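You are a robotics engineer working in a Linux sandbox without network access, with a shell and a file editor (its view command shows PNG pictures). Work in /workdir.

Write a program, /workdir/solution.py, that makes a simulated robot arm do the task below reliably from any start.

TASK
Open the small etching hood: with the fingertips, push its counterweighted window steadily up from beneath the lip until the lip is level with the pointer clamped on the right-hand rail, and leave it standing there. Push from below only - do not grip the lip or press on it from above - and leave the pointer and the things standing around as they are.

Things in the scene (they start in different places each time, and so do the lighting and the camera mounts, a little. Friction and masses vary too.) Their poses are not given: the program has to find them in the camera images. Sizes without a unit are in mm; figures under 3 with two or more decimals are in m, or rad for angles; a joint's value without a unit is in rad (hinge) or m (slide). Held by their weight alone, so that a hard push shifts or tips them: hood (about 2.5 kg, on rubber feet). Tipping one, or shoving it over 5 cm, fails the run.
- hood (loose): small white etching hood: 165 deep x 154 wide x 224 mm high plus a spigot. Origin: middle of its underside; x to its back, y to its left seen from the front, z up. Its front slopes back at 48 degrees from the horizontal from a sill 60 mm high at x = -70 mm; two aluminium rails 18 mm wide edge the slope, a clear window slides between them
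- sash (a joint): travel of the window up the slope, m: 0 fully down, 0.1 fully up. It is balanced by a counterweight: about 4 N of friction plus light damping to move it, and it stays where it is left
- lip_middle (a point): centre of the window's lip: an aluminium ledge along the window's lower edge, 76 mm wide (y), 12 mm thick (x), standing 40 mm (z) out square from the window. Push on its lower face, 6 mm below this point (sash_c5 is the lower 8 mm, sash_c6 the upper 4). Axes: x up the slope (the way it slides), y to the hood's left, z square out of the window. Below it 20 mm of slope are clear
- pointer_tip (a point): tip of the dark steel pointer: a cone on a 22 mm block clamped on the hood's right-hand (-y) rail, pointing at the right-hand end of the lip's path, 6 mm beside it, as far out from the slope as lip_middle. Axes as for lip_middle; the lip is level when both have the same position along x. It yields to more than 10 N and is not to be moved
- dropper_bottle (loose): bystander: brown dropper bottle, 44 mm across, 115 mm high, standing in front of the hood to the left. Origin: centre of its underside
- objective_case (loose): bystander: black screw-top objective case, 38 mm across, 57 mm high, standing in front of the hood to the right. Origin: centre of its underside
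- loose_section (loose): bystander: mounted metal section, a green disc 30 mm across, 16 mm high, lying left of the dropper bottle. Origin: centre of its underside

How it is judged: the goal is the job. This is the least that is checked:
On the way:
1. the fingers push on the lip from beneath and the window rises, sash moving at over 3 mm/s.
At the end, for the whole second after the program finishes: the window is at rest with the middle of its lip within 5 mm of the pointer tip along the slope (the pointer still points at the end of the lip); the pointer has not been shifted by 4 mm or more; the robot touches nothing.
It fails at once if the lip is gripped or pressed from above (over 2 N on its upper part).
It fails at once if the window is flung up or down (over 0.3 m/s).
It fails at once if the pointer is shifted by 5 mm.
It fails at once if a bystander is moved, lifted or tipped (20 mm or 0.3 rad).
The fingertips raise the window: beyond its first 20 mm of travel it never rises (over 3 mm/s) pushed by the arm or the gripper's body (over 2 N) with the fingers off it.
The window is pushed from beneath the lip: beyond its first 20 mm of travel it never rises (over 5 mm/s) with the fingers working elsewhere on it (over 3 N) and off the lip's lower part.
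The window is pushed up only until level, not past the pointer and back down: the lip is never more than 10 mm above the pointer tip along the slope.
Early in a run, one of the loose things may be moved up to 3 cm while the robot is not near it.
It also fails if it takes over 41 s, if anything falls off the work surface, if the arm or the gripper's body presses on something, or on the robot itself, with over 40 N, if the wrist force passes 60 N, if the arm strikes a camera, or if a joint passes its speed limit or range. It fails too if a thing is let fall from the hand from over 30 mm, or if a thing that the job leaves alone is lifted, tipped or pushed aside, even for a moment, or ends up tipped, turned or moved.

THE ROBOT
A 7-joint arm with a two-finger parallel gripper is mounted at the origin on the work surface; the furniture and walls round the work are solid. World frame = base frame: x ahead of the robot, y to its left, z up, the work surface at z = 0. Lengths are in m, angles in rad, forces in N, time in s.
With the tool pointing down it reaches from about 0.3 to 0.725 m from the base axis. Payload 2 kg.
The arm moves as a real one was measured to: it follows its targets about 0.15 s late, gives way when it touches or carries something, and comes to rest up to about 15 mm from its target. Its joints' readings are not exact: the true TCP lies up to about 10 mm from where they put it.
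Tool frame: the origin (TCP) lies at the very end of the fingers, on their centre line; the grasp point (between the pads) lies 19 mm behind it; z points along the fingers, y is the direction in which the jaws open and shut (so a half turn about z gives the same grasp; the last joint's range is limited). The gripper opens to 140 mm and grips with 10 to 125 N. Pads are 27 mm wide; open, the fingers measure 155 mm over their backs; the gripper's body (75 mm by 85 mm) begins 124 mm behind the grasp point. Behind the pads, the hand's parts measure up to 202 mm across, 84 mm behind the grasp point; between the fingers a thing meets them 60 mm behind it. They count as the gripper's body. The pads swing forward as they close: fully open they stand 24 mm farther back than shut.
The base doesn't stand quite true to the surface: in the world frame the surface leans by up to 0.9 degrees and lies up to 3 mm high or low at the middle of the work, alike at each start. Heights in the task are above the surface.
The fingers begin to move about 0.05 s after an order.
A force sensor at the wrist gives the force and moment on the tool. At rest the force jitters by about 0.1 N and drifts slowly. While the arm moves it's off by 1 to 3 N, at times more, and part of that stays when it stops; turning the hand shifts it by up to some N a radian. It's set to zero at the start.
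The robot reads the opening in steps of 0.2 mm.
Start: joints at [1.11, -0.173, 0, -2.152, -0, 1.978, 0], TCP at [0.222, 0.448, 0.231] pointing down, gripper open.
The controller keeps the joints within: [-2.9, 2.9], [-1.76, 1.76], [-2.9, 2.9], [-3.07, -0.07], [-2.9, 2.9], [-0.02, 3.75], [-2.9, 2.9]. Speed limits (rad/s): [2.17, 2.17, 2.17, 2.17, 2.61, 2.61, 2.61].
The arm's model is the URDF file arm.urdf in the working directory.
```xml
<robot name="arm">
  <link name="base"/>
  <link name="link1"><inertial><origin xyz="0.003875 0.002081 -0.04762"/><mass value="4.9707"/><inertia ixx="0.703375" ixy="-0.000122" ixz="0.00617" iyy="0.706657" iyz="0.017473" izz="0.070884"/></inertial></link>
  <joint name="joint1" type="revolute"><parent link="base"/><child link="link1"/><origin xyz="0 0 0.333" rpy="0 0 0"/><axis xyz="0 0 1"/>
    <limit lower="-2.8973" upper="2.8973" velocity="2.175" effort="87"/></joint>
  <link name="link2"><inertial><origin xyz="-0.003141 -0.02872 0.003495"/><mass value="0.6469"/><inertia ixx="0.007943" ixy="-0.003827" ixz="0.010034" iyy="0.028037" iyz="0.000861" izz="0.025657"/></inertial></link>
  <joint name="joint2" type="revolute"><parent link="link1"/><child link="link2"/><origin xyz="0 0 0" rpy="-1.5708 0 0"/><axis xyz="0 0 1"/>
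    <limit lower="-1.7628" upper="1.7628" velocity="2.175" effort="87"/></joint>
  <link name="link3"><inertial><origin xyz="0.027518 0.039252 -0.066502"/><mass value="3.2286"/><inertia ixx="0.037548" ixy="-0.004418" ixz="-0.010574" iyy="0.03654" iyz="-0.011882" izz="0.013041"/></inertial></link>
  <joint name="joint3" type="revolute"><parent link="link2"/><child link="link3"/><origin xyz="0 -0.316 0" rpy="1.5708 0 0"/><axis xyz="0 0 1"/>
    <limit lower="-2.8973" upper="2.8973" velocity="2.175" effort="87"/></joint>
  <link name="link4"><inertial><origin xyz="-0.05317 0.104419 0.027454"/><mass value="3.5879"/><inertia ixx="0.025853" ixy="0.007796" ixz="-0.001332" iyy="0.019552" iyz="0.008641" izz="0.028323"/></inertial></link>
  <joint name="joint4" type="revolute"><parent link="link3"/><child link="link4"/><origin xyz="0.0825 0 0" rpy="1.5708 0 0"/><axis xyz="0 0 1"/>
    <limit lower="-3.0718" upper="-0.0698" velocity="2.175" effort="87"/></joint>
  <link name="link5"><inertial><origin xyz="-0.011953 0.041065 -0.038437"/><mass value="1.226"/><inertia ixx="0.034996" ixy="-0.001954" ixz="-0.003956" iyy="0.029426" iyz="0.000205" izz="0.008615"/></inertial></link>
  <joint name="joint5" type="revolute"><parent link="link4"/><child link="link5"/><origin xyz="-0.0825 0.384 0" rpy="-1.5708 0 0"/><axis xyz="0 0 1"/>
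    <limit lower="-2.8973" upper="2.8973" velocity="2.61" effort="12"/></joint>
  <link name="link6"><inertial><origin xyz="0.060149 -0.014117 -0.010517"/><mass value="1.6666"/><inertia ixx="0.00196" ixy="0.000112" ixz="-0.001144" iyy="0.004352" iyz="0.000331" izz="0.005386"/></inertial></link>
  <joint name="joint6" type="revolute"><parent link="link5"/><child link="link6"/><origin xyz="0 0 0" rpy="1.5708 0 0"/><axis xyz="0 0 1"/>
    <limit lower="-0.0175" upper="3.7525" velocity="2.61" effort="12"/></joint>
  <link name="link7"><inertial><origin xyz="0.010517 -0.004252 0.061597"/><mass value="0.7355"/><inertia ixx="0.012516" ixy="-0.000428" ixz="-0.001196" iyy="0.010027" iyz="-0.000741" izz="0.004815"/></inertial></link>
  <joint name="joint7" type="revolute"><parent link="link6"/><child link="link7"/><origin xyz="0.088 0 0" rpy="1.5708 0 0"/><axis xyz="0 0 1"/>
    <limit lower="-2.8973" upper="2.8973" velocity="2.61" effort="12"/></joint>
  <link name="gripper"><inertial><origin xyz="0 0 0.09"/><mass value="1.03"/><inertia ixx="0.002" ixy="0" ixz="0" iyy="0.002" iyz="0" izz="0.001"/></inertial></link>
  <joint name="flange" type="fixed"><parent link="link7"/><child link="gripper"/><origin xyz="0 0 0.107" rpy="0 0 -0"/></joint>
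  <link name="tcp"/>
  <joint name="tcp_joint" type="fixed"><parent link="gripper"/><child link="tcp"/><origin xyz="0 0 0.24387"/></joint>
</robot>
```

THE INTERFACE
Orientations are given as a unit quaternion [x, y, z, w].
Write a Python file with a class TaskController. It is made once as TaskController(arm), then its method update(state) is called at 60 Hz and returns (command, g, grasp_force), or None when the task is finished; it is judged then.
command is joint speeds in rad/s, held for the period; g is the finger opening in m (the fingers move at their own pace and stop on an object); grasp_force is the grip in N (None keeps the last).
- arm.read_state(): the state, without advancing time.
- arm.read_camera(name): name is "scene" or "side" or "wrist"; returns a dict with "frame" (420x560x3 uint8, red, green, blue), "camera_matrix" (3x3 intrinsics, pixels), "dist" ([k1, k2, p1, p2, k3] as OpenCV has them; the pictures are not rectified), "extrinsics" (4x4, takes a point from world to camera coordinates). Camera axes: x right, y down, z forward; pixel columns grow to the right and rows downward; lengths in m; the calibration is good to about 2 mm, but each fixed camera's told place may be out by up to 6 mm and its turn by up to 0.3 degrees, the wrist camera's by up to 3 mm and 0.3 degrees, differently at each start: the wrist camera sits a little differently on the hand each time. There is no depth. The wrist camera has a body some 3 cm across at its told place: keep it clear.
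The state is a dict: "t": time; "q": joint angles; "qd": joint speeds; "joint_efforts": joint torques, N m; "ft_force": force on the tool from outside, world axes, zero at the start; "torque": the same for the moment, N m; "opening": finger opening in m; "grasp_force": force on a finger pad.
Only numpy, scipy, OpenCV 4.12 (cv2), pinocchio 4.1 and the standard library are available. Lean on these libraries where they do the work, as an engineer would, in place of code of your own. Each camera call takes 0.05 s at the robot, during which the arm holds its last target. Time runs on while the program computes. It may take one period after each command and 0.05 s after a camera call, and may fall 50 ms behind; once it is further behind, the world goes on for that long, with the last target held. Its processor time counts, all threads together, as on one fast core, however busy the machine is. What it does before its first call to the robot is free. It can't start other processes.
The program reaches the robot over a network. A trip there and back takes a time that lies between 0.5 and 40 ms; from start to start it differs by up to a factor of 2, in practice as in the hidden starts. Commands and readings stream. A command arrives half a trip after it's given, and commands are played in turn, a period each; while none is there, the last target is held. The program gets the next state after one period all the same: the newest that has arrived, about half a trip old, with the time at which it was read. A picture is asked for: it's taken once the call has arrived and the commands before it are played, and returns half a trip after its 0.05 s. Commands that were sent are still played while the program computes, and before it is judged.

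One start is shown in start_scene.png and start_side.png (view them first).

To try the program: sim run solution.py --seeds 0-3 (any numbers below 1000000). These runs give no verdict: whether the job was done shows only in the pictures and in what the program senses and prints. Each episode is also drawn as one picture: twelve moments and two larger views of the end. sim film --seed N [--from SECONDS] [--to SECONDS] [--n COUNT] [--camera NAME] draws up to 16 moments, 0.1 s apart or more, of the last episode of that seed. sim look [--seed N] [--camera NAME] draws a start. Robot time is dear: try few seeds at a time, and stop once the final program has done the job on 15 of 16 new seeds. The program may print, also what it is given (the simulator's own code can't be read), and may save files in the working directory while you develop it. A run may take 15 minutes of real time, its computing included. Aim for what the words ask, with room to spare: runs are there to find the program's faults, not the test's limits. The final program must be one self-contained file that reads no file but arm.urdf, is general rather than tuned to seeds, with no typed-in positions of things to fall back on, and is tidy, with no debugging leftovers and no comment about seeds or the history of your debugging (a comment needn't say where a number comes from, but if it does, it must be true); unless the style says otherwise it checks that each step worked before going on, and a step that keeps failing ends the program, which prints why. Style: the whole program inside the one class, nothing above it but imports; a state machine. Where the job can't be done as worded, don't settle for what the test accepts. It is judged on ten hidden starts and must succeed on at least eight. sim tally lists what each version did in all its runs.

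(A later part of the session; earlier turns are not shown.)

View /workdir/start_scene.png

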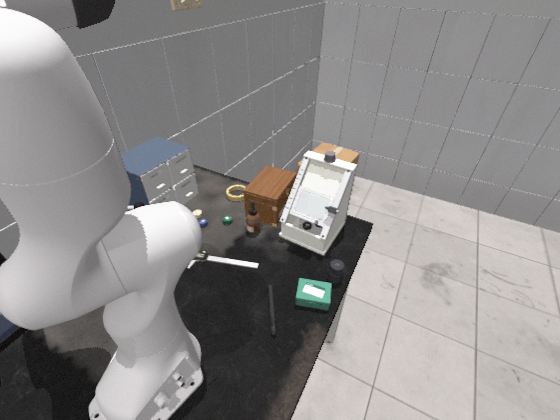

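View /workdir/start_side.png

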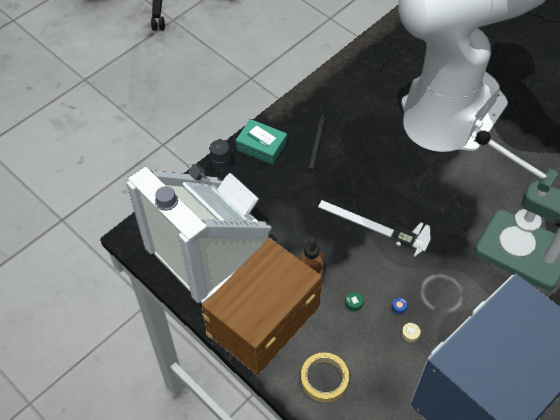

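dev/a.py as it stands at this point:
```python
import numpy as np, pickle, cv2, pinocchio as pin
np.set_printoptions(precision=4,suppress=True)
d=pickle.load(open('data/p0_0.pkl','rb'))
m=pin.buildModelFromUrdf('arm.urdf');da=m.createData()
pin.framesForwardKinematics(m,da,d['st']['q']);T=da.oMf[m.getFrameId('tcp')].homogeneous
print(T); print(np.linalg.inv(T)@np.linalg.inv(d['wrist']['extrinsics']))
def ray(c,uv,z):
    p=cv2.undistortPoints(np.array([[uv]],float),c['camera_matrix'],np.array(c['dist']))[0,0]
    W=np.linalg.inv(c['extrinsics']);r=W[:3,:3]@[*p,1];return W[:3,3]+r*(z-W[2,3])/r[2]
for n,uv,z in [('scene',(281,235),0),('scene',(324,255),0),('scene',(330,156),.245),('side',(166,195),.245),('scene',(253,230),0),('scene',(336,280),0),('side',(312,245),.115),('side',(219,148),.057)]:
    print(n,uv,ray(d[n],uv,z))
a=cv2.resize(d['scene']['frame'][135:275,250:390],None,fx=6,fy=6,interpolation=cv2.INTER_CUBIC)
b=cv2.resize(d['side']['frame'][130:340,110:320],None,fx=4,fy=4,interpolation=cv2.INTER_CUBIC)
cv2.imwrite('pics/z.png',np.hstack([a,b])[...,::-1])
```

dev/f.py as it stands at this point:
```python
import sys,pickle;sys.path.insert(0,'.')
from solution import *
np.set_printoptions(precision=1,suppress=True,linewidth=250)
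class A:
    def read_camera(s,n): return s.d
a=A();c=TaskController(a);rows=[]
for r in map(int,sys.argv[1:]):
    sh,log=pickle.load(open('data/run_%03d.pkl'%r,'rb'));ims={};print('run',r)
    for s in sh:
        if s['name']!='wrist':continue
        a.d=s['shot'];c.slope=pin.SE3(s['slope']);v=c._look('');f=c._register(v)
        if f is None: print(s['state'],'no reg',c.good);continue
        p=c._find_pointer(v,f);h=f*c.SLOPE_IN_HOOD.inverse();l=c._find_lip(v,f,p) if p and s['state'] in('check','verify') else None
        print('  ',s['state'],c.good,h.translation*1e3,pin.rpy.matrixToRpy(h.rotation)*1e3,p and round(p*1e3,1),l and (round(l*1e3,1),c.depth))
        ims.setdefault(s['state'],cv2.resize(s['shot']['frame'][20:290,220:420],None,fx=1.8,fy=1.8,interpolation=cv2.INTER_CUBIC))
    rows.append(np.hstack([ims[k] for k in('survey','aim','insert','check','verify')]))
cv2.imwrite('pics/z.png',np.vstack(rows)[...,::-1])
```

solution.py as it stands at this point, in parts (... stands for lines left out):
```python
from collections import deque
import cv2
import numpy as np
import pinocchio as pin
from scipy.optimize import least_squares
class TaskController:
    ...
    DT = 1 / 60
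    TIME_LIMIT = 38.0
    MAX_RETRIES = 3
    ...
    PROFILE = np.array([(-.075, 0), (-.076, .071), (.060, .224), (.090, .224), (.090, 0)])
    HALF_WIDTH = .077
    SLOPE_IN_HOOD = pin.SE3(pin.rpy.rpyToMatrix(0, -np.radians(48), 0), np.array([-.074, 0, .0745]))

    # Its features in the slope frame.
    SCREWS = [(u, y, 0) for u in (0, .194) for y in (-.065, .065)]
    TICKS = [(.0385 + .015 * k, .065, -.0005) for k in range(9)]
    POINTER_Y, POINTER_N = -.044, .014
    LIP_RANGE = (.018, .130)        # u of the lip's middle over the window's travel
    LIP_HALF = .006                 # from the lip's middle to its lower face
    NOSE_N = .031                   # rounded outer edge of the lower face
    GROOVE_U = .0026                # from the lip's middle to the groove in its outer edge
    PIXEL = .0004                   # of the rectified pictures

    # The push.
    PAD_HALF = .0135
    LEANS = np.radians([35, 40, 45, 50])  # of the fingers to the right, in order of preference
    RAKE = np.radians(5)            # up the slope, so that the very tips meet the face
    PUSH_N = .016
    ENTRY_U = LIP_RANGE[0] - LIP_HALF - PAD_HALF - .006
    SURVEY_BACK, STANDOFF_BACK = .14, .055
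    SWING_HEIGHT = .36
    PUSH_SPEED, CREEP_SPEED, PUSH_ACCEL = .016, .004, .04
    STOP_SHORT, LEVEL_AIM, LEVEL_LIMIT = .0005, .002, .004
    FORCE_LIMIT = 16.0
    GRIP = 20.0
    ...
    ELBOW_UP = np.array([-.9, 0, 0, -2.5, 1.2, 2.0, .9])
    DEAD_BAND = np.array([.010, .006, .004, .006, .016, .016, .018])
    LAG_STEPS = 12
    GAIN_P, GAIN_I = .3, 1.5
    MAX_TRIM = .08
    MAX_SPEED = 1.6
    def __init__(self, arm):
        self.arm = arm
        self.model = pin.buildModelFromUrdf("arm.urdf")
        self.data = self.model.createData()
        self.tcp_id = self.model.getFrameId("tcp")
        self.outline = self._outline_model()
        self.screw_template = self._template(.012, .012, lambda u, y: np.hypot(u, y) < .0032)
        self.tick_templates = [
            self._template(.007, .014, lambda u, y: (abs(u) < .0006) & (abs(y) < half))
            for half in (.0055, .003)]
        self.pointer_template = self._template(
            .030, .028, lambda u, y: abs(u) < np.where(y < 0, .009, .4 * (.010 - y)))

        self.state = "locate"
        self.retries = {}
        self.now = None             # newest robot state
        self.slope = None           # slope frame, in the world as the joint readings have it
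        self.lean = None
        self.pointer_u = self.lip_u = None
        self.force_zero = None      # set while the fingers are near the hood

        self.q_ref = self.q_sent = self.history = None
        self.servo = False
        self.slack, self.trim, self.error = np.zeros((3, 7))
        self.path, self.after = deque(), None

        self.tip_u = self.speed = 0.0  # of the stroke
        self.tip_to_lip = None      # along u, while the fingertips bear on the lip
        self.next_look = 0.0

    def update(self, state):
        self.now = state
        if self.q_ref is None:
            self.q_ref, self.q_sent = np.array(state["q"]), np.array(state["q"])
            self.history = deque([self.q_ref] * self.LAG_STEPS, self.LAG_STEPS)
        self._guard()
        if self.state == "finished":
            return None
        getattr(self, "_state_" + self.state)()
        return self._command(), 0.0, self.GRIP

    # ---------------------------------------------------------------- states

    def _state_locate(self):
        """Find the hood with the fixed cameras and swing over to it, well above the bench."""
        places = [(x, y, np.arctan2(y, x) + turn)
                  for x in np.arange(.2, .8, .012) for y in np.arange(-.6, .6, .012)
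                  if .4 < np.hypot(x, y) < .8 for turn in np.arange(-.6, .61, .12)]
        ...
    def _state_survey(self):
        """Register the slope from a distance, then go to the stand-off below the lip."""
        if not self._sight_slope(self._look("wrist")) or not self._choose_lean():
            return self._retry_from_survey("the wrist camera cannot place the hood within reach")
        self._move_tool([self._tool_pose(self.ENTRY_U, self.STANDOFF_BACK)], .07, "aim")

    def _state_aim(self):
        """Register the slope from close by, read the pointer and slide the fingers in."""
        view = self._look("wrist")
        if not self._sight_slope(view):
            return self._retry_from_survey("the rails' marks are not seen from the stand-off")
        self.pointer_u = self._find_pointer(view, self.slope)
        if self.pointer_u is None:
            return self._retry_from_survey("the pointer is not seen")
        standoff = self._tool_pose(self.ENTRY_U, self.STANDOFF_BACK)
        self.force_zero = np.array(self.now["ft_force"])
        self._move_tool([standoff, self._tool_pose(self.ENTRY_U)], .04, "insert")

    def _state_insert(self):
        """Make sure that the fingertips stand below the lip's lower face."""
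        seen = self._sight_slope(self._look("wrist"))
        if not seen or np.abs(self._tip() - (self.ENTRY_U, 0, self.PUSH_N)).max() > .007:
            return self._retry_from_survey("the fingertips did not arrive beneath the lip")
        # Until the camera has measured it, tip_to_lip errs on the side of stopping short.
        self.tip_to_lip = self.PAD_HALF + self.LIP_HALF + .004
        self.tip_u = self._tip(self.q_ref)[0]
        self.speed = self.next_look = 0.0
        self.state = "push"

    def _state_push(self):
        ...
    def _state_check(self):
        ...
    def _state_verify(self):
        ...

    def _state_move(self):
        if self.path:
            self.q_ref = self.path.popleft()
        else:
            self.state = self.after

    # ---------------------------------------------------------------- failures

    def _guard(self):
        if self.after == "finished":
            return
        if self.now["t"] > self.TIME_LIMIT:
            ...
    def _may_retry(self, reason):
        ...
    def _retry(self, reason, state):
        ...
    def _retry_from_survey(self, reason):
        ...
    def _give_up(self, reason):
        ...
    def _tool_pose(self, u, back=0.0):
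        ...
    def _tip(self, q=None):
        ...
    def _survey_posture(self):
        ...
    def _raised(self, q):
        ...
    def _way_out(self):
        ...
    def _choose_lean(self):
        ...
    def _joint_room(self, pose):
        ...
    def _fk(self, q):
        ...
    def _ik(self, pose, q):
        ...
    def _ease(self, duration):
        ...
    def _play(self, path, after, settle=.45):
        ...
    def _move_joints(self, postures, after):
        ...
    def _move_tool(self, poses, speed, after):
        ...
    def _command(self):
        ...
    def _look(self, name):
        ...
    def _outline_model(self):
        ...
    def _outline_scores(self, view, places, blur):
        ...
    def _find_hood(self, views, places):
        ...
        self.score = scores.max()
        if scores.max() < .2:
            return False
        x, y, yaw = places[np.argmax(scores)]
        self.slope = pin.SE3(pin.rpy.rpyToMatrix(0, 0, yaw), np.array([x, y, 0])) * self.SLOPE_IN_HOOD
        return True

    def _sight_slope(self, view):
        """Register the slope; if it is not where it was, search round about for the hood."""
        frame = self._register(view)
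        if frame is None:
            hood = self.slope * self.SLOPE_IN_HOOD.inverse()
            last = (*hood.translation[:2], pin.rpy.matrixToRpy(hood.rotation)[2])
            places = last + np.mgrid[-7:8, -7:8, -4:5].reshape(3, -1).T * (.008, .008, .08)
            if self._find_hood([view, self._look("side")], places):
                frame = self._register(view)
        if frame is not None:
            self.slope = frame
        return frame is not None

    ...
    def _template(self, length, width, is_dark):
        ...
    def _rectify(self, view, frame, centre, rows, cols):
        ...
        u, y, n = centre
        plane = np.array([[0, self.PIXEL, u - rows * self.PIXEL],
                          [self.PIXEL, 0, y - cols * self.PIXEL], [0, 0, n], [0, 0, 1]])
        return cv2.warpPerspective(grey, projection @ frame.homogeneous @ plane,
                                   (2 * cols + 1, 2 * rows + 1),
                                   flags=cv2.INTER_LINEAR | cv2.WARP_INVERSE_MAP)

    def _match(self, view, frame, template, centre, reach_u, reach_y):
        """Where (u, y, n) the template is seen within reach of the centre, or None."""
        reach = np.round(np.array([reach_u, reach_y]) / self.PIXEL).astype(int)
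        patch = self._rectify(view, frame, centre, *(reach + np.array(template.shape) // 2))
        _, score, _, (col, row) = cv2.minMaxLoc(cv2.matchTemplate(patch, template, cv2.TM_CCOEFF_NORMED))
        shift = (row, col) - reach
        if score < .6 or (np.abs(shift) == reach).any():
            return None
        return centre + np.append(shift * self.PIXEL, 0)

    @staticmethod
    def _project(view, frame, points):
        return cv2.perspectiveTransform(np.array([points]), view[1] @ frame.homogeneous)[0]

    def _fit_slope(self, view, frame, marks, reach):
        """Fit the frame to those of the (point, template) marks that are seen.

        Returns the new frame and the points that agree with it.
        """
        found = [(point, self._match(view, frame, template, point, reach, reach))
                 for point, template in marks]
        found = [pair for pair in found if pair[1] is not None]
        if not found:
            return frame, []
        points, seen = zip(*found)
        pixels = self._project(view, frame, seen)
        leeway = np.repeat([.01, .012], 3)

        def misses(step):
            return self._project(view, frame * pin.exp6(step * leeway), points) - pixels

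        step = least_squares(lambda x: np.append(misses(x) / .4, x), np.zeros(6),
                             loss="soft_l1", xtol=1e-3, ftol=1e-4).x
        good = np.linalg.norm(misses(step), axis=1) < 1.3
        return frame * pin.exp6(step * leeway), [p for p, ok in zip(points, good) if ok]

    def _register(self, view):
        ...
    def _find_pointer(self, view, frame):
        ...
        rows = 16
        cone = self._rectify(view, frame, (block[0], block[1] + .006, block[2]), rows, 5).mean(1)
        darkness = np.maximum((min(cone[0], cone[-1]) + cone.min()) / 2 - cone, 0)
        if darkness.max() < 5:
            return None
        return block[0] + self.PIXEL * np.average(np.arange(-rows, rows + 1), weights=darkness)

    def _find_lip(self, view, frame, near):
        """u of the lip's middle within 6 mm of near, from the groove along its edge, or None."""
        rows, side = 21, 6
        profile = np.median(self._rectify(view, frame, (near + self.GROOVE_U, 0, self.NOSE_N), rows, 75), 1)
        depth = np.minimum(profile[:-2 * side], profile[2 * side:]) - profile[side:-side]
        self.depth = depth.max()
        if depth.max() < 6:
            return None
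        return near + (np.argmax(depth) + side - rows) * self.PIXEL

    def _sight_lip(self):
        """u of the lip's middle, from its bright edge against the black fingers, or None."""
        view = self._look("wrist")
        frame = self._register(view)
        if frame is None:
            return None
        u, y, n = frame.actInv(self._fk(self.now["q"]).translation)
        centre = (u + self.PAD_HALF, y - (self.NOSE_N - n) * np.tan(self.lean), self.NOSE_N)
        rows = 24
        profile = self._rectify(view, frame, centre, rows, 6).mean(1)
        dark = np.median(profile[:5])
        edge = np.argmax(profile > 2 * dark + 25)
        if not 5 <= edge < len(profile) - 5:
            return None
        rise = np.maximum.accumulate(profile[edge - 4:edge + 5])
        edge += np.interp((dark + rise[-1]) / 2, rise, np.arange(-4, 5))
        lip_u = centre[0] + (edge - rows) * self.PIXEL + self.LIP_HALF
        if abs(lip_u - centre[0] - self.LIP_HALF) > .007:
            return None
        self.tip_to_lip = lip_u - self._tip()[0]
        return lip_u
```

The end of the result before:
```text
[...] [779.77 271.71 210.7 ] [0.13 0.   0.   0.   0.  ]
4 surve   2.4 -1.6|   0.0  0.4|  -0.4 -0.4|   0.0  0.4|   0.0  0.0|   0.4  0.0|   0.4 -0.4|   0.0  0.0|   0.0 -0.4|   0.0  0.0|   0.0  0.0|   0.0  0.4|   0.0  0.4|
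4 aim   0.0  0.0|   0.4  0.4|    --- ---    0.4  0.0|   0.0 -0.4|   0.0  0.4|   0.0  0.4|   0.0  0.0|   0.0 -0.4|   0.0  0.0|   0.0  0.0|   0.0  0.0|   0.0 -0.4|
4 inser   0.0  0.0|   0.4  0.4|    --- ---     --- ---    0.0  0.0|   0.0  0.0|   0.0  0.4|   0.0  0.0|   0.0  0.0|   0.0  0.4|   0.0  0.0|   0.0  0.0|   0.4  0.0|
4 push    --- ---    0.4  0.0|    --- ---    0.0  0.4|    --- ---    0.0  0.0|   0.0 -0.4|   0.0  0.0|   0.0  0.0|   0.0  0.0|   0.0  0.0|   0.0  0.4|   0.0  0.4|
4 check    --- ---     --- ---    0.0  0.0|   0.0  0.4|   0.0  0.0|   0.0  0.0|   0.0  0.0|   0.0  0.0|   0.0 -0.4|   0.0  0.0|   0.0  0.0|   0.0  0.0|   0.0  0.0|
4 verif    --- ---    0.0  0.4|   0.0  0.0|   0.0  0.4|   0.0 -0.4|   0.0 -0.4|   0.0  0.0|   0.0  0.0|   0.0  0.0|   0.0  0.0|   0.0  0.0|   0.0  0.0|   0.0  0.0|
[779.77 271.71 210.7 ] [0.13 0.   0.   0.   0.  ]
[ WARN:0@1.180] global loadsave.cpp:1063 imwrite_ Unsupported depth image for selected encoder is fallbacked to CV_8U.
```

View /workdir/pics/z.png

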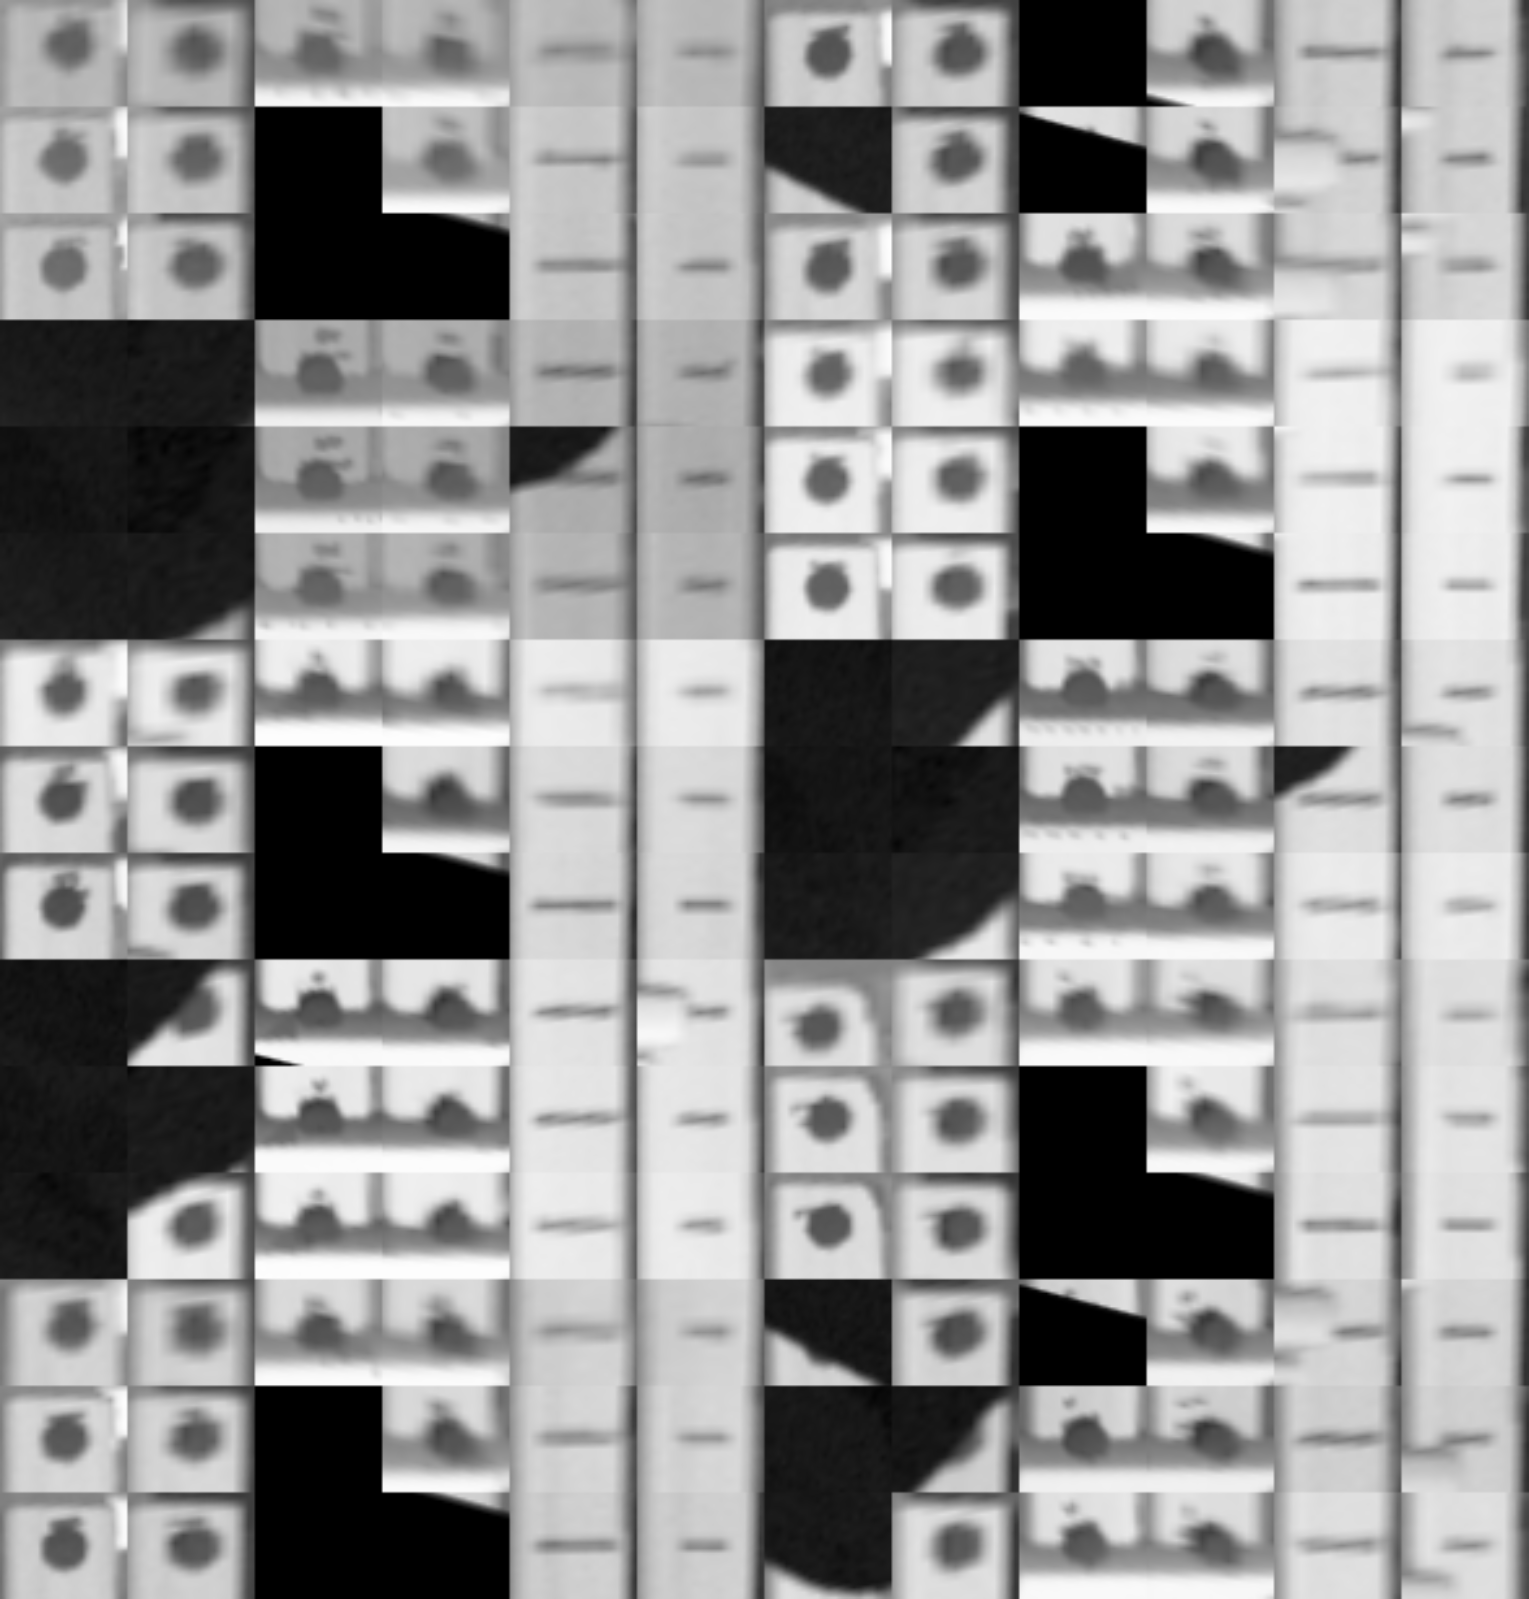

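```bash
cd /workdir; cp solution.py dev/old.py; python3 - <<'E'
s=open('solution.py').read()
def rep(a,b):
    global s
    assert s.count(a)==1,a
    s=s.replace(a,b)
def between(a,b,new):
    global s
    i=s.index(a);j=s.index(b,i) if b else len(s);s=s[:i]+new+s[j:]
between("    def _sight_slope","    # ------------------------------------------------",'''    def _survey_slope(self, view):
        """Register the slope afresh; if it is not where it was, search round about for it."""
        frame = self._register(view, afresh=True)
        if frame is None:
            hood = self.slope * self.SLOPE_IN_HOOD.inverse()
            last = (*hood.translation[:2], pin.rpy.matrixToRpy(hood.rotation)[2])
            places = last + np.mgrid[-7:8, -7:8, -4:5].reshape(3, -1).T * (.008, .008, .08)
            if self._find_hood([view, self._look("side")], places):
                frame = self._register(view, afresh=True)
        return self._adopt(frame)

    def _adopt(self, frame):
        if frame is not None:
            self.slope = frame
        return frame is not None

''')
rep('''if not self._sight_slope(self._look("wrist")) or''','''if not self._survey_slope(self._look("wrist")) or''')
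rep("if not self._sight_slope(view):","if not self._adopt(self._register(view)):")
rep('''seen = self._sight_slope(self._look("wrist"))''','''seen = self._adopt(self._register(self._look("wrist")))''')
between("    def _fit_slope","    def _find_lip",'''    def _fit_slope(self, view, marks, guess, reach, turn):
        """Fit the slope frame to the (point, template) marks seen within reach of the guess.

        The frame is expected to differ from self.slope by about the angle turn. Marks that
        disagree are dropped one by one. Returns the frame and the points that were kept.
        """
        found = {point: self._match(view, guess, template, point, reach) for point, template in marks}
        pixels = {point: self._project(view, guess, [seen])[0]
                  for point, seen in found.items() if seen is not None}
        leeway = np.repeat([.01, turn], 3)

        def misses(step):
            frame = self.slope * pin.exp6(step * leeway)
            return self._project(view, frame, list(pixels)) - list(pixels.values())

        while pixels:
            step = least_squares(lambda x: np.append(misses(x) / .5, x), np.zeros(6), method="lm").x
            distances = np.linalg.norm(misses(step), axis=1)
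            if distances.max() < 1.8:
                return self.slope * pin.exp6(step * leeway), list(pixels)
            del pixels[list(pixels)[np.argmax(distances)]]
        return guess, []

    def _register(self, view, afresh=False):
        """The slope frame as this picture shows it, or None: screws first, then all marks.

        Close by, some screws are hidden, so the frame's turn is held near the known one.
        """
        turn, least_screws = (.05, 3) if afresh else (.004, 1)
        screws = [(point, self.screw_template) for point in self.SCREWS]
        ticks = [(point, self.tick_templates[k % 2]) for k, point in enumerate(self.TICKS)]
        frame, _ = self._fit_slope(view, screws, self.slope, .010, turn)
        frame, kept = self._fit_slope(view, screws + ticks, frame, .004, turn)
        self.good = len(kept), sum(point in self.SCREWS for point in kept)
        if len(kept) < 7 or sum(point in self.SCREWS for point in kept) < least_screws:
            return None
        return frame

    def _find_pointer(self, view, frame):
        """u of the pointer, midway between the edges of its dark block on the rail, or None."""
        rows, half = 180, round(self.BLOCK_HALF / self.PIXEL)
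        centre = (np.mean(self.LIP_RANGE) + .008, self.BLOCK_Y, self.POINTER_N)
        profile = np.log(self._rectify(view, frame, centre, rows, 10).mean(1) + 20)
        rise = np.convolve(profile, [1, 1, 0, -1, -1], "same") / 2
        inner = half + 8
        middle = inner + np.argmax([
            min(-rise[k - half - 4:k - half + 5].min(), rise[k + half - 4:k + half + 5].max())
            - profile[k - half:k + half].mean() for k in range(inner, len(profile) - inner)])
        edges = []
        for side in (-1, 1):
            near = middle + side * half + np.arange(-6, 7)
            strength = side * rise[near]
            if strength.max() < .1:
                return None
            edges.append(np.average(near, weights=np.maximum(strength - strength.max() / 2, 0)))
        return centre[0] + (np.mean(edges) - rows) * self.PIXEL

''')
rep("template, centre, reach_u, reach_y):","template, centre, reach):")
rep("reach = np.round(np.array([reach_u, reach_y]) / self.PIXEL).astype(int)","reach = round(reach / self.PIXEL)")
rep("shift = (row, col) - reach","shift = np.array([row, col]) - reach")
between("        self.pointer_template =","\n        self.state","")
rep("    POINTER_Y, POINTER_N = -.044, .014\n","    POINTER_N = .014\n    BLOCK_Y, BLOCK_HALF = -.067, .009  # the pointer's block: its middle, half its length in u\n")
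rep('''        self.tip_to_lip = lip_u - self._tip()[0]
''','''        pointer_u = self._find_pointer(view, frame)
        if pointer_u is None or abs(pointer_u - self.pointer_u) > .004:
            return None
        self.pointer_u, self.tip_to_lip = pointer_u, lip_u - self._tip()[0]
''')
open('solution.py','w').write(s)
E
cat > dev/f.py <<'E'
import sys,pickle,time;sys.path[:0]=['.','dev']
from solution import *
import old
np.set_printoptions(precision=1,suppress=True,linewidth=250)
class A:
    def read_camera(s,n): return s.d
a=A();c=TaskController(a);o=old.TaskController(a)
r1=lambda x:None if x is None else round(float(x)*1e3,1)
for r in map(int,sys.argv[1:]):
    sh,log=pickle.load(open('data/run_%03d.pkl'%r,'rb'));seen=set();print('run',r)
    for s in sh:
        st=s['state']
        if s['name']!='wrist' or st in seen or st=='finished':continue
        seen.add(st);a.d=s['shot'];c.now=s['now'];c.lean=s['lean'];t=time.process_time();v=c._look('')
        if st=='survey':c.slope=pin.SE3(s['slope'])
        f=c._register(v,st=='survey')
        if f is None: print(st,'no reg',c.good);continue
        if st in('survey','aim','insert'):c.slope=f
        p=c._find_pointer(v,f);t=time.process_time()-t;h=f*c.SLOPE_IN_HOOD.inverse();l=c._find_lip(v,f,p if st in('check','verify') else .025)
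        if st=='aim':c.pointer_u=p
        e=c._sight_lip() if st in('push','check') else None
        print('  %-7s'%st,c.good,h.translation*1e3,pin.rpy.matrixToRpy(h.rotation)*1e3,'block',r1(p),'cone',r1(o._find_pointer(v,f)),'groove',r1(l),int(c.depth),'edge',r1(e),'ms',r1(t))
E
OMP_NUM_THREADS=1 python3 dev/f.py 0 1 2 3 4
```

```text
run 0
survey no reg (6, 2)
aim no reg (0, 0)
  insert  (9, 2) [ 532.8 -159.     4.4] [ 0.6 -1.4 54.1] block 96.4 cone 96.5 groove 22.6 71 edge None ms 18.4
  push    (10, 2) [ 533.3 -160.2    4.3] [ 0.4 -2.9 55.3] block None cone 96.4 groove None 0 edge None ms 19.4
Traceback (most recent call last):
  File "/workdir/dev/f.py", line 19, in <module>
    p=c._find_pointer(v,f);t=time.process_time()-t;h=f*c.SLOPE_IN_HOOD.inverse();l=c._find_lip(v,f,p if st in('check','verify') else .025)
                                                                                   ~~~~~~~~~~~^^^^^^^^^^^^^^^^^^^^^^^^^^^^^^^^^^^^^^^^^^^^
  File "/workdir/solution.py", line 516, in _find_lip
    profile = np.median(self._rectify(view, frame, (near + self.GROOVE_U, 0, self.NOSE_N), rows, 75), 1)
                                                    ~~~~~^~~~~~~~~~~~~~~
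TypeError: unsupported operand type(s) for +: 'NoneType' and 'float'
```

```bash
cd /workdir; wc -l solution.py; grep -n "def " solution.py | awk '{print $3}' | cut -d'(' -f1 | sort | uniq -d; cat > dev/g.py <<'E'
exec(open('dev/f.py').read().split('for r in map')[0])
for r in range(5):
    sh,log=pickle.load(open('data/run_%03d.pkl'%r,'rb'));s=[s for s in sh if s['state']=='survey'][0]
    a.d=s['shot'];v=c._look('');f=pin.SE3(s['slope'])
    print([None if (m:=c._match(v,f,c.screw_template,p,.02)) is None else (m-p)[:2]*1e3 for p in c.SCREWS])
E
python3 dev/g.py
```

```text
546 solution.py
[array([-8. , 10.8]), array([-7.2, 13.2]), array([-2.8,  9.6]), array([-2.8, 12.4])]
[array([-4. ,  5.6]), array([-2.8,  7.2]), array([0., 4.]), array([0.4, 5.6])]
[array([-8.8, 10.8]), array([-7.2, 13.2]), array([-2.8,  8.4]), array([-1.6, 11.2])]
[array([-6.4,  7.6]), array([-6.8, 10.4]), array([-1.6,  8.4]), array([-2.4, 10.8])]
[array([-11.6,  -6.8]), array([-18. ,   1.2]), array([-6. ,  0.4]), array([-8.8,  8.4])]
```

```bash
cd /workdir; python3 - <<'E'
s=open('solution.py').read()
def rep(a,b):
    global s
    assert s.count(a)==1,a
    s=s.replace(a,b)
def between(a,b,new):
    global s
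    i=s.index(a);j=s.index(b,i) if b else len(s);s=s[:i]+new+s[j:]
between("    def _survey_slope","    def _adopt",'''    def _survey_slope(self, view):
        """Search for the hood round where it last stood, and register its slope afresh."""
        hood = self.slope * self.SLOPE_IN_HOOD.inverse()
        last = (*hood.translation[:2], pin.rpy.matrixToRpy(hood.rotation)[2])
        places = last + np.mgrid[-9:10, -9:10, -5:6].reshape(3, -1).T * (.006, .006, .06)
        return self._find_hood([view], places) and self._adopt(self._register(view, afresh=True))

''')
rep("self.slope, .010, turn)","self.slope, .012, turn)")
between("    def _find_pointer","    def _find_lip",'''    def _find_pointer(self, view, frame):
        """u of the pointer, midway between the edges of its dark block on the rail, or None.

        Once it has been found it is looked for only there, since the hand may hide the rail.
        """
        u, reach = (np.mean(self.LIP_RANGE), .056) if self.pointer_u is None else (self.pointer_u, .005)
        half, reach = round(self.BLOCK_HALF / self.PIXEL), round(reach / self.PIXEL)
        rows = reach + half + 10
        patch = self._rectify(view, frame, (u, self.BLOCK_Y, self.POINTER_N), rows, 10)
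        profile = np.log(patch.mean(1) + 20)
        middle = max(range(rows - reach, rows + reach + 1), key=lambda k: (
            min(profile[k - half - 6], profile[k + half + 6]) - profile[k - half:k + half].mean()))
        edges = []
        for side in (-1, 1):
            near = middle + side * half + np.arange(-7, 8)
            rise = side * (profile[near + 2] - profile[near - 2])
            if rise.max() < .12:
                return None
            edges.append(np.average(near, weights=np.maximum(rise - rise.max() / 2, 0)))
        return u + (np.mean(edges) - rows) * self.PIXEL

''')
rep('''        """Register the slope from a distance, then go to the stand-off below the lip."""
''','''        """Register the slope from a distance, then go to the stand-off below the lip."""
        self.pointer_u = None
''')
open('solution.py','w').write(s)
t=open('dev/f.py').read()
t=t.replace("""        if st=='survey':c.slope=pin.SE3(s['slope'])
        f=c._register(v,st=='survey')""","""        if st=='survey':
            for off in ([.022,.022,0],[-.022,.022,0],[-.022,-.022,0],[.022,-.022,0],[0,0,0]):
                c.slope=pin.SE3(np.eye(3),np.array(off,float))*pin.SE3(s['slope']);c.pointer_u=None;f=c.slope if c._survey_slope(v) else None;print('   ',f is not None and c.good,round(c.score,2),end='')
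            print()
        else: f=c._register(v)""")
open('dev/f.py','w').write(t)
E
OMP_NUM_THREADS=1 python3 dev/f.py 0 1 2 3 4
```

```text
run 0
    (13, 4) 0.67    (13, 4) 0.69    (13, 4) 0.68    (13, 4) 0.68    (13, 4) 0.67
  survey  (13, 4) [ 529.8 -159.8    1.1] [-4.5 -3.2 42.1] block 97.0 cone 96.9 groove 23.0 48 edge None ms 315.6
aim no reg (6, 1)
  insert  (11, 2) [ 532.7 -160.3    5.2] [-6.9 -5.3 44.6] block 95.9 cone 96.1 groove 22.6 70 edge None ms 15.2
Traceback (most recent call last):
  File "/workdir/dev/f.py", line 24, in <module>
    e=c._sight_lip() if st in('push','check') else None
      ~~~~~~~~~~~~^^
  File "/workdir/solution.py", line 542, in _sight_lip
    if pointer_u is None or abs(pointer_u - self.pointer_u) > .004:
                                ~~~~~~~~~~^~~~~~~~~~~~~~~~
TypeError: unsupported operand type(s) for -: 'float' and 'NoneType'
```

```bash
cd /workdir; cat > dev/g.py <<'E'
exec(open('dev/f.py').read().split('for r in map')[0])
for r in range(5):
    sh,log=pickle.load(open('data/run_%03d.pkl'%r,'rb'));s=[s for s in sh if s['state']=='survey'][0]
    a.d=s['shot'];v=c._look('');c.slope=pin.SE3(s['slope']);c._survey_slope(v);f=c.slope
    a.d=[s for s in sh if s['state']=='aim'][0]['shot'];v=c._look('')
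    print([None if (m:=c._match(v,f,c.screw_template,p,.012)) is None else (m-p)[:2]*1e3 for p in c.SCREWS])
    screws = [(point, c.screw_template) for point in c.SCREWS];ticks = [(point, c.tick_templates[k % 2]) for k, point in enumerate(c.TICKS)]
    g,k=c._fit_slope(v,screws,f,.012,.004);print(k,pin.log6(f.actInv(g)).vector*1e3)
    print([None if (m:=c._match(v,g,t,p,.004)) is None else (m-p)[:2]*1e3 for p,t in screws+ticks])
E
python3 dev/g.py
```

```text
[array([3.2, 0. ]), array([2.8, 0.8]), array([-2. ,  8.8]), array([3.2, 1.6])]
[(0, 0.065, 0), (0.194, -0.065, 0)] [ 1.7  9.9 -9.4 -2.8 -4.   8.2]
[None, array([-0.4, -0.8]), None, None, array([ 1.2, -2.4]), array([ 1.6, -2. ]), array([ 2. , -2.4]), array([ 2.8, -2. ]), array([ 3.6, -2.4]), None, None, None, None]
[array([3.2, 0.4]), array([2.8, 0.8]), array([-2.4,  4.8]), array([3.2, 1.6])]
[(0, 0.065, 0), (0.194, -0.065, 0)] [ 1.4  7.1 -7.4 -0.3 -0.3  0.9]
[None, array([ 0. , -0.4]), None, None, array([ 0.8, -0.8]), array([ 1.2, -0.8]), array([ 2. , -0.8]), array([ 2.4, -0.4]), array([ 2.8, -0.8]), array([ 3.2, -0.4]), array([3.6, 0. ]), None, None]
[array([3.2, 0. ]), array([2.8, 0.8]), None, array([3.2, 1.2])]
[(0, -0.065, 0), (0, 0.065, 0), (0.194, 0.065, 0)] [ 3.1 -0.   0.6  0.8 -0.2  2.3]
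[array([0.4, 0. ]), array([0. , 0.4]), None, array([0. , 0.4]), array([ 0. , -0.8]), array([ 0. , -0.4]), array([ 0. , -0.4]), array([0., 0.]), array([ 0. , -0.4]), array([-0.4, -0.4]), array([ 0. , -0.4]), array([0., 0.]), array([0., 0.])]
[array([3.2, 0. ]), array([2.8, 0.4]), None, array([3.2, 1.2])]
[(0, -0.065, 0), (0, 0.065, 0), (0.194, 0.065, 0)] [ 3.  -0.   0.5  0.5 -0.8  2.4]
[array([0., 0.]), array([0., 0.]), None, array([0., 0.]), array([-0.4, -0.4]), array([-0.4, -0.4]), array([-0.4, -0.4]), array([-0.4,  0. ]), array([-0.4, -0.4]), array([-0.4, -0.4]), array([-0.4, -0.4]), array([-0.4,  0. ]), array([-0.4,  0. ])]
[array([2.8, 0.4]), array([2.8, 0.8]), array([-0.8,  5.2]), array([3.6, 1.6])]
[(0, 0.065, 0), (0.194, -0.065, 0)] [ 2.1  6.2 -6.3 -1.1 -1.5  3.5]
[array([-0.4, -3.6]), array([-0.4, -0.4]), None, None, array([ 0.4, -0.8]), array([ 0.8, -0.4]), array([ 1.2, -0.4]), array([ 1.6, -0.8]), array([ 2. , -0.8]), array([ 2.4, -0.4]), array([ 2.8, -0.4]), array([ 3.2, -0.4]), array([ 3.6, -0.8])]
```

```bash
cd /workdir; python3 - <<'E'
s=open('solution.py').read()
def rep(a,b):
    global s
    assert s.count(a)==1,a
    s=s.replace(a,b)
def between(a,b,new):
    global s
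    i=s.index(a);j=s.index(b,i) if b else len(s);s=s[:i]+new+s[j:]
between("        found = {point:","    def _register",'''        pixels = {point: self._match(view, guess, template, point, reach) for point, template in marks}
        kept = [point for point, pixel in pixels.items() if pixel is not None]
        leeway = np.repeat([.01, turn], 3)

        def fit(points):
            seen = np.array([pixels[point] for point in points])

            def misses(step):
                return self._project(view, self.slope * pin.exp6(step * leeway), points) - seen

            result = least_squares(lambda x: np.append(misses(x) / .5, x), np.zeros(6), method="lm")
            worst = np.linalg.norm(misses(result.x), axis=1).max()
            return result.cost, worst, self.slope * pin.exp6(result.x * leeway), points

        choices = [kept]
        while choices[0]:
            _, worst, frame, kept = min(map(fit, choices), key=lambda result: result[0])
            if worst < 1.8:
                return frame, kept
            choices = [kept[:k] + kept[k + 1:] for k in range(len(kept))]
        return guess, []

''')
rep('"""Where (u, y, n) the template is seen within reach of the centre, or None."""','"""The pixel at which the template is seen within reach of the centre, or None."""')
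rep('''        if score < .6 or (np.abs(shift) == reach).any():
            return None
        return centre + np.append(shift * self.PIXEL, 0)
''','''        pixel = self._project(view, frame, [centre + np.append(shift * self.PIXEL, 0)])[0]
        to_border = min(*pixel, *(view[0].shape[::-1] - pixel))
        return pixel if score > .6 and np.abs(shift).max() < reach and to_border > 10 else None
''')
open('solution.py','w').write(s)
E
OMP_NUM_THREADS=1 python3 dev/f.py 0 1 2 3 4
```

```text
run 0
    (13, 4) 0.67    (13, 4) 0.69    (13, 4) 0.68    (13, 4) 0.68    (13, 4) 0.67
  survey  (13, 4) [ 529.8 -159.8    1.1] [-4.5 -3.2 42.1] block 97.0 cone 96.9 groove 23.0 48 edge None ms 317.1
  aim     (12, 3) [ 531.8 -159.6    3.5] [-6.  -4.3 43.3] block 96.4 cone 96.5 groove 22.6 62 edge None ms 15.9
  insert  (11, 2) [ 532.9 -160.2    5. ] [-7.5 -5.9 44.4] block 95.9 cone 96.2 groove 22.6 69 edge None ms 14.9
  push    (10, 2) [ 533.4 -161.     4.6] [-4.9 -6.8 44.3] block 97.2 cone 96.9 groove None 0 edge 76.5 ms 12.7
  check   (10, 2) [ 533.2 -161.6    4.3] [-6.2 -5.8 44.1] block 97.6 cone 96.6 groove 97.2 62 edge 96.9 ms 13.5
  verify  (11, 2) [ 531.8 -161.6    2.9] [-6.2 -5.3 43.8] block 97.4 cone 96.7 groove 97.0 58 edge None ms 16.1
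run 1
    (13, 4) 0.77    (13, 4) 0.78    (13, 4) 0.79    (13, 4) 0.78    (13, 4) 0.78
  survey  (13, 4) [ 508.5 -182.2    2.6] [ -7.2   4.  -89.2] block 84.4 cone 84.2 groove 19.8 57 edge None ms 300.0
  aim     (12, 3) [ 510.7 -181.9    4.7] [ -8.7   1.9 -88. ] block 84.0 cone 84.0 groove 19.4 86 edge None ms 12.7
  insert  (11, 2) [ 512.2 -182.2    5.9] [ -8.9   0.2 -88.1] block 84.0 cone 83.8 groove 19.4 95 edge None ms 12.9
  push    (11, 2) [ 512.2 -183.     6.1] [ -8.2  -1.3 -87.7] block 84.9 cone 84.5 groove None 1 edge 64.0 ms 13.3
  check   (11, 2) [ 512.4 -183.     5.8] [ -7.3  -1.5 -87.7] block 85.3 cone None groove 80.5 84 edge 80.6 ms 12.5
  verify  (12, 3) [ 511.  -182.9    4.3] [ -7.3  -0.2 -89.1] block 85.0 cone 84.5 groove 80.6 77 edge None ms 13.1
run 2
    (13, 4) 0.72    (13, 4) 0.72    (13, 4) 0.7    (13, 4) 0.71    (13, 4) 0.71
  survey  (13, 4) [ 516.7 -178.6    2.1] [ -5.3  -1.3 -64.4] block 50.9 cone 50.4 groove 23.4 52 edge None ms 265.3
  aim     (12, 3) [ 518.8 -178.6    4.6] [ -7.1  -2.5 -62.3] block 50.1 cone 49.9 groove 23.0 68 edge None ms 12.2
  insert  (11, 2) [ 520.1 -178.9    5.7] [ -7.4  -2.7 -61. ] block 50.1 cone 49.8 groove 23.0 76 edge None ms 12.6
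  push    (12, 3) [ 520.3 -179.2    6.1] [ -7.6  -4.1 -60.3] block 50.2 cone 49.8 groove 27.4 71 edge 27.1 ms 12.7
  check   (10, 2) [ 520.1 -179.5    6.1] [ -6.7  -3.6 -61.7] block 50.9 cone None groove 48.9 70 edge 48.8 ms 11.5
  verify  (13, 4) [ 519.  -178.9    4.2] [ -5.4  -2.7 -61.4] block 50.6 cone None groove 49.0 66 edge None ms 14.6
run 3
    (13, 4) 0.73    (13, 4) 0.73    (13, 4) 0.73    (13, 4) 0.72    (13, 4) 0.74
  survey  (13, 4) [ 500.2 -138.7    1.6] [-10.6  -0.4  30.8] block 93.7 cone 93.6 groove 27.8 51 edge None ms 296.2
  aim     (12, 3) [ 502.1 -138.5    3.8] [-12.   -2.1  32.5] block 93.1 cone 93.2 groove 27.8 70 edge None ms 17.1
  insert  (11, 2) [ 503.8 -138.6    5. ] [-13.2  -3.1  34.5] block 92.7 cone 92.9 groove 27.4 79 edge None ms 13.6
  push    (11, 2) [ 503.9 -140.1    5.2] [-12.7  -4.2  34.8] block 94.0 cone 93.6 groove None 0 edge 73.3 ms 18.3
  check   (9, 2) [ 503.9 -140.6    5.1] [-13.2  -3.7  34.7] block 94.4 cone 93.4 groove 92.8 76 edge 92.5 ms 14.1
  verify  (10, 2) [ 502.6 -140.4    3.4] [-12.2  -3.6  34. ] block 94.2 cone 93.1 groove 92.2 68 edge None ms 12.7
run 4
    (13, 4) 0.72    (13, 4) 0.71    (13, 4) 0.7    (13, 4) 0.7    (13, 4) 0.71
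  survey  (13, 4) [ 500.2 -138.5   -0.3] [  -2.4    1.3 -151.2] block 71.4 cone 71.4 groove 21.4 67 edge None ms 306.6
  aim     (12, 3) [ 501.7 -138.6    2.3] [  -3.9   -1.  -149.8] block 71.3 cone 71.1 groove 21.0 81 edge None ms 15.1
  insert  (11, 2) [ 503.3 -138.9    3.6] [  -4.9   -3.3 -149.5] block 71.1 cone 70.9 groove 21.0 83 edge None ms 15.5
  push    (10, 2) [ 503.3 -139.7    3.8] [  -4.8   -4.7 -149.6] block 71.6 cone 71.4 groove None 1 edge 46.6 ms 13.7
  check   (11, 2) [ 503.2 -139.9    3.5] [  -3.9   -3.9 -149.5] block 72.1 cone None groove 69.7 81 edge 69.3 ms 13.5
  verify  (12, 3) [ 501.7 -139.9    1.9] [  -3.8   -2.6 -150.4] block 71.9 cone None groove 69.1 80 edge None ms 12.9
```

```bash
cd /workdir; python3 - <<'E'
s=open('solution.py').read()
def rep(a,b):
    global s
    assert s.count(a)==1,a
    s=s.replace(a,b)
rep("    POINTER_N = .014\n    BLOCK_Y, BLOCK_HALF = -.067, .009  # the pointer's block: its middle, half its length in u\n","    BLOCK_Y, BLOCK_N = -.067, .011  # middle of the pointer's block\n    BLOCK_HALF = .009               # half its length along u\n")
rep("self.BLOCK_Y, self.POINTER_N","self.BLOCK_Y, self.BLOCK_N")
rep("PAD_HALF - .006","PAD_HALF - .009")
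open('solution.py','w').write(s)
E
cat > dev/h.py <<'E'
import sys,pickle,glob;sys.path.insert(0,'.')
from solution import *
np.set_printoptions(precision=1,suppress=True,linewidth=250)
cams=np.array([np.linalg.inv(pickle.load(open(f,'rb'))['scene']['extrinsics'])[:3,3] for f in glob.glob('data/p0*')]);print(cams.min(0)*1e3,cams.max(0)*1e3)
c=TaskController(None);q0=np.array([1.11,-.173,0,-2.152,0,1.978,0])
def ev(vias,H):
    c.q_ref=q0;c._move_joints(vias,'x');o=[9,9,9,0]
    for q in list(c.path)[::4]:
        T=c._fk(q);P=[c.data.oMi[j].translation for j in (4,5,7)]+[c.data.oMi[7].act(np.array([0,0,-.05])),(c.data.oMi[4].translation+c.data.oMi[5].translation)/2]
        o[0]=min(o[0],min(np.linalg.norm(cams-p,axis=1).min() for p in P))
        h=H.actInv(T.translation);o[1]=min(o[1],np.linalg.norm(np.maximum(np.abs(h-[0,0,.12])-[.1,.08,.13],0)))
        if h[1]>0 and T.translation[1]<.35:o[2]=min(o[2],h[2])
    o[3]=len(c.path)/6000;return np.array(o)*100
for x,y,yaw in [(.51,-.15,-.05),(.465,-.1,-.25),(.465,-.21,-.25),(.57,-.1,.12),(.57,-.21,.12),(.47,-.21,.1),(.47,-.1,.1)]:
    H=pin.SE3(pin.rpy.rpyToMatrix(0,0,yaw),np.array([x,y,0]));c.slope=H*c.SLOPE_IN_HOOD;c._choose_lean();S=c._survey_posture();r=c._raised(q0)
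    mid=r+.7*(S-r)
    print((x,y,yaw),ev([r,c._raised(S),S],H),ev([r,c._raised(mid),S],H),ev([r,c._raised(r+.85*(S-r)),S],H))
E
python3 dev/h.py
```

```text
[-139.  -370.7  623.2] [-107.4 -342.7  651.9]
(0.51, -0.15, -0.05) [19.6  5.4 31.7  6.7] [24.5  1.2 26.9  5.5] [24.5  2.9 32.5  6.1]
(0.465, -0.1, -0.25) [16.5  4.9 30.6  6.9] [23.8  1.2 30.4  5.7] [23.8  2.  31.6  6.3]
(0.465, -0.21, -0.25) [12.6  5.3 31.9  7. ] [23.4  1.4 27.4  5.8] [23.1  3.1 32.6  6.4]
(0.57, -0.1, 0.12) [25.5  5.4 31.7  6.3] [28.3  1.  25.6  5.3] [28.3  2.8 32.3  5.8]
(0.57, -0.21, 0.12) [22.7  5.5 31.8  6.5] [25.4  0.1 25.1  5.4] [25.4  1.9 30.7  5.9]
(0.47, -0.21, 0.1) [17.3  5.6 31.5  6.8] [21.   0.  26.7  5.6] [21.   1.8 32.5  6.2]
(0.47, -0.1, 0.1) [19.2  5.5 31.5  6.7] [23.9  0.8 28.6  5.5] [23.9  2.9 32.4  6.1]
```

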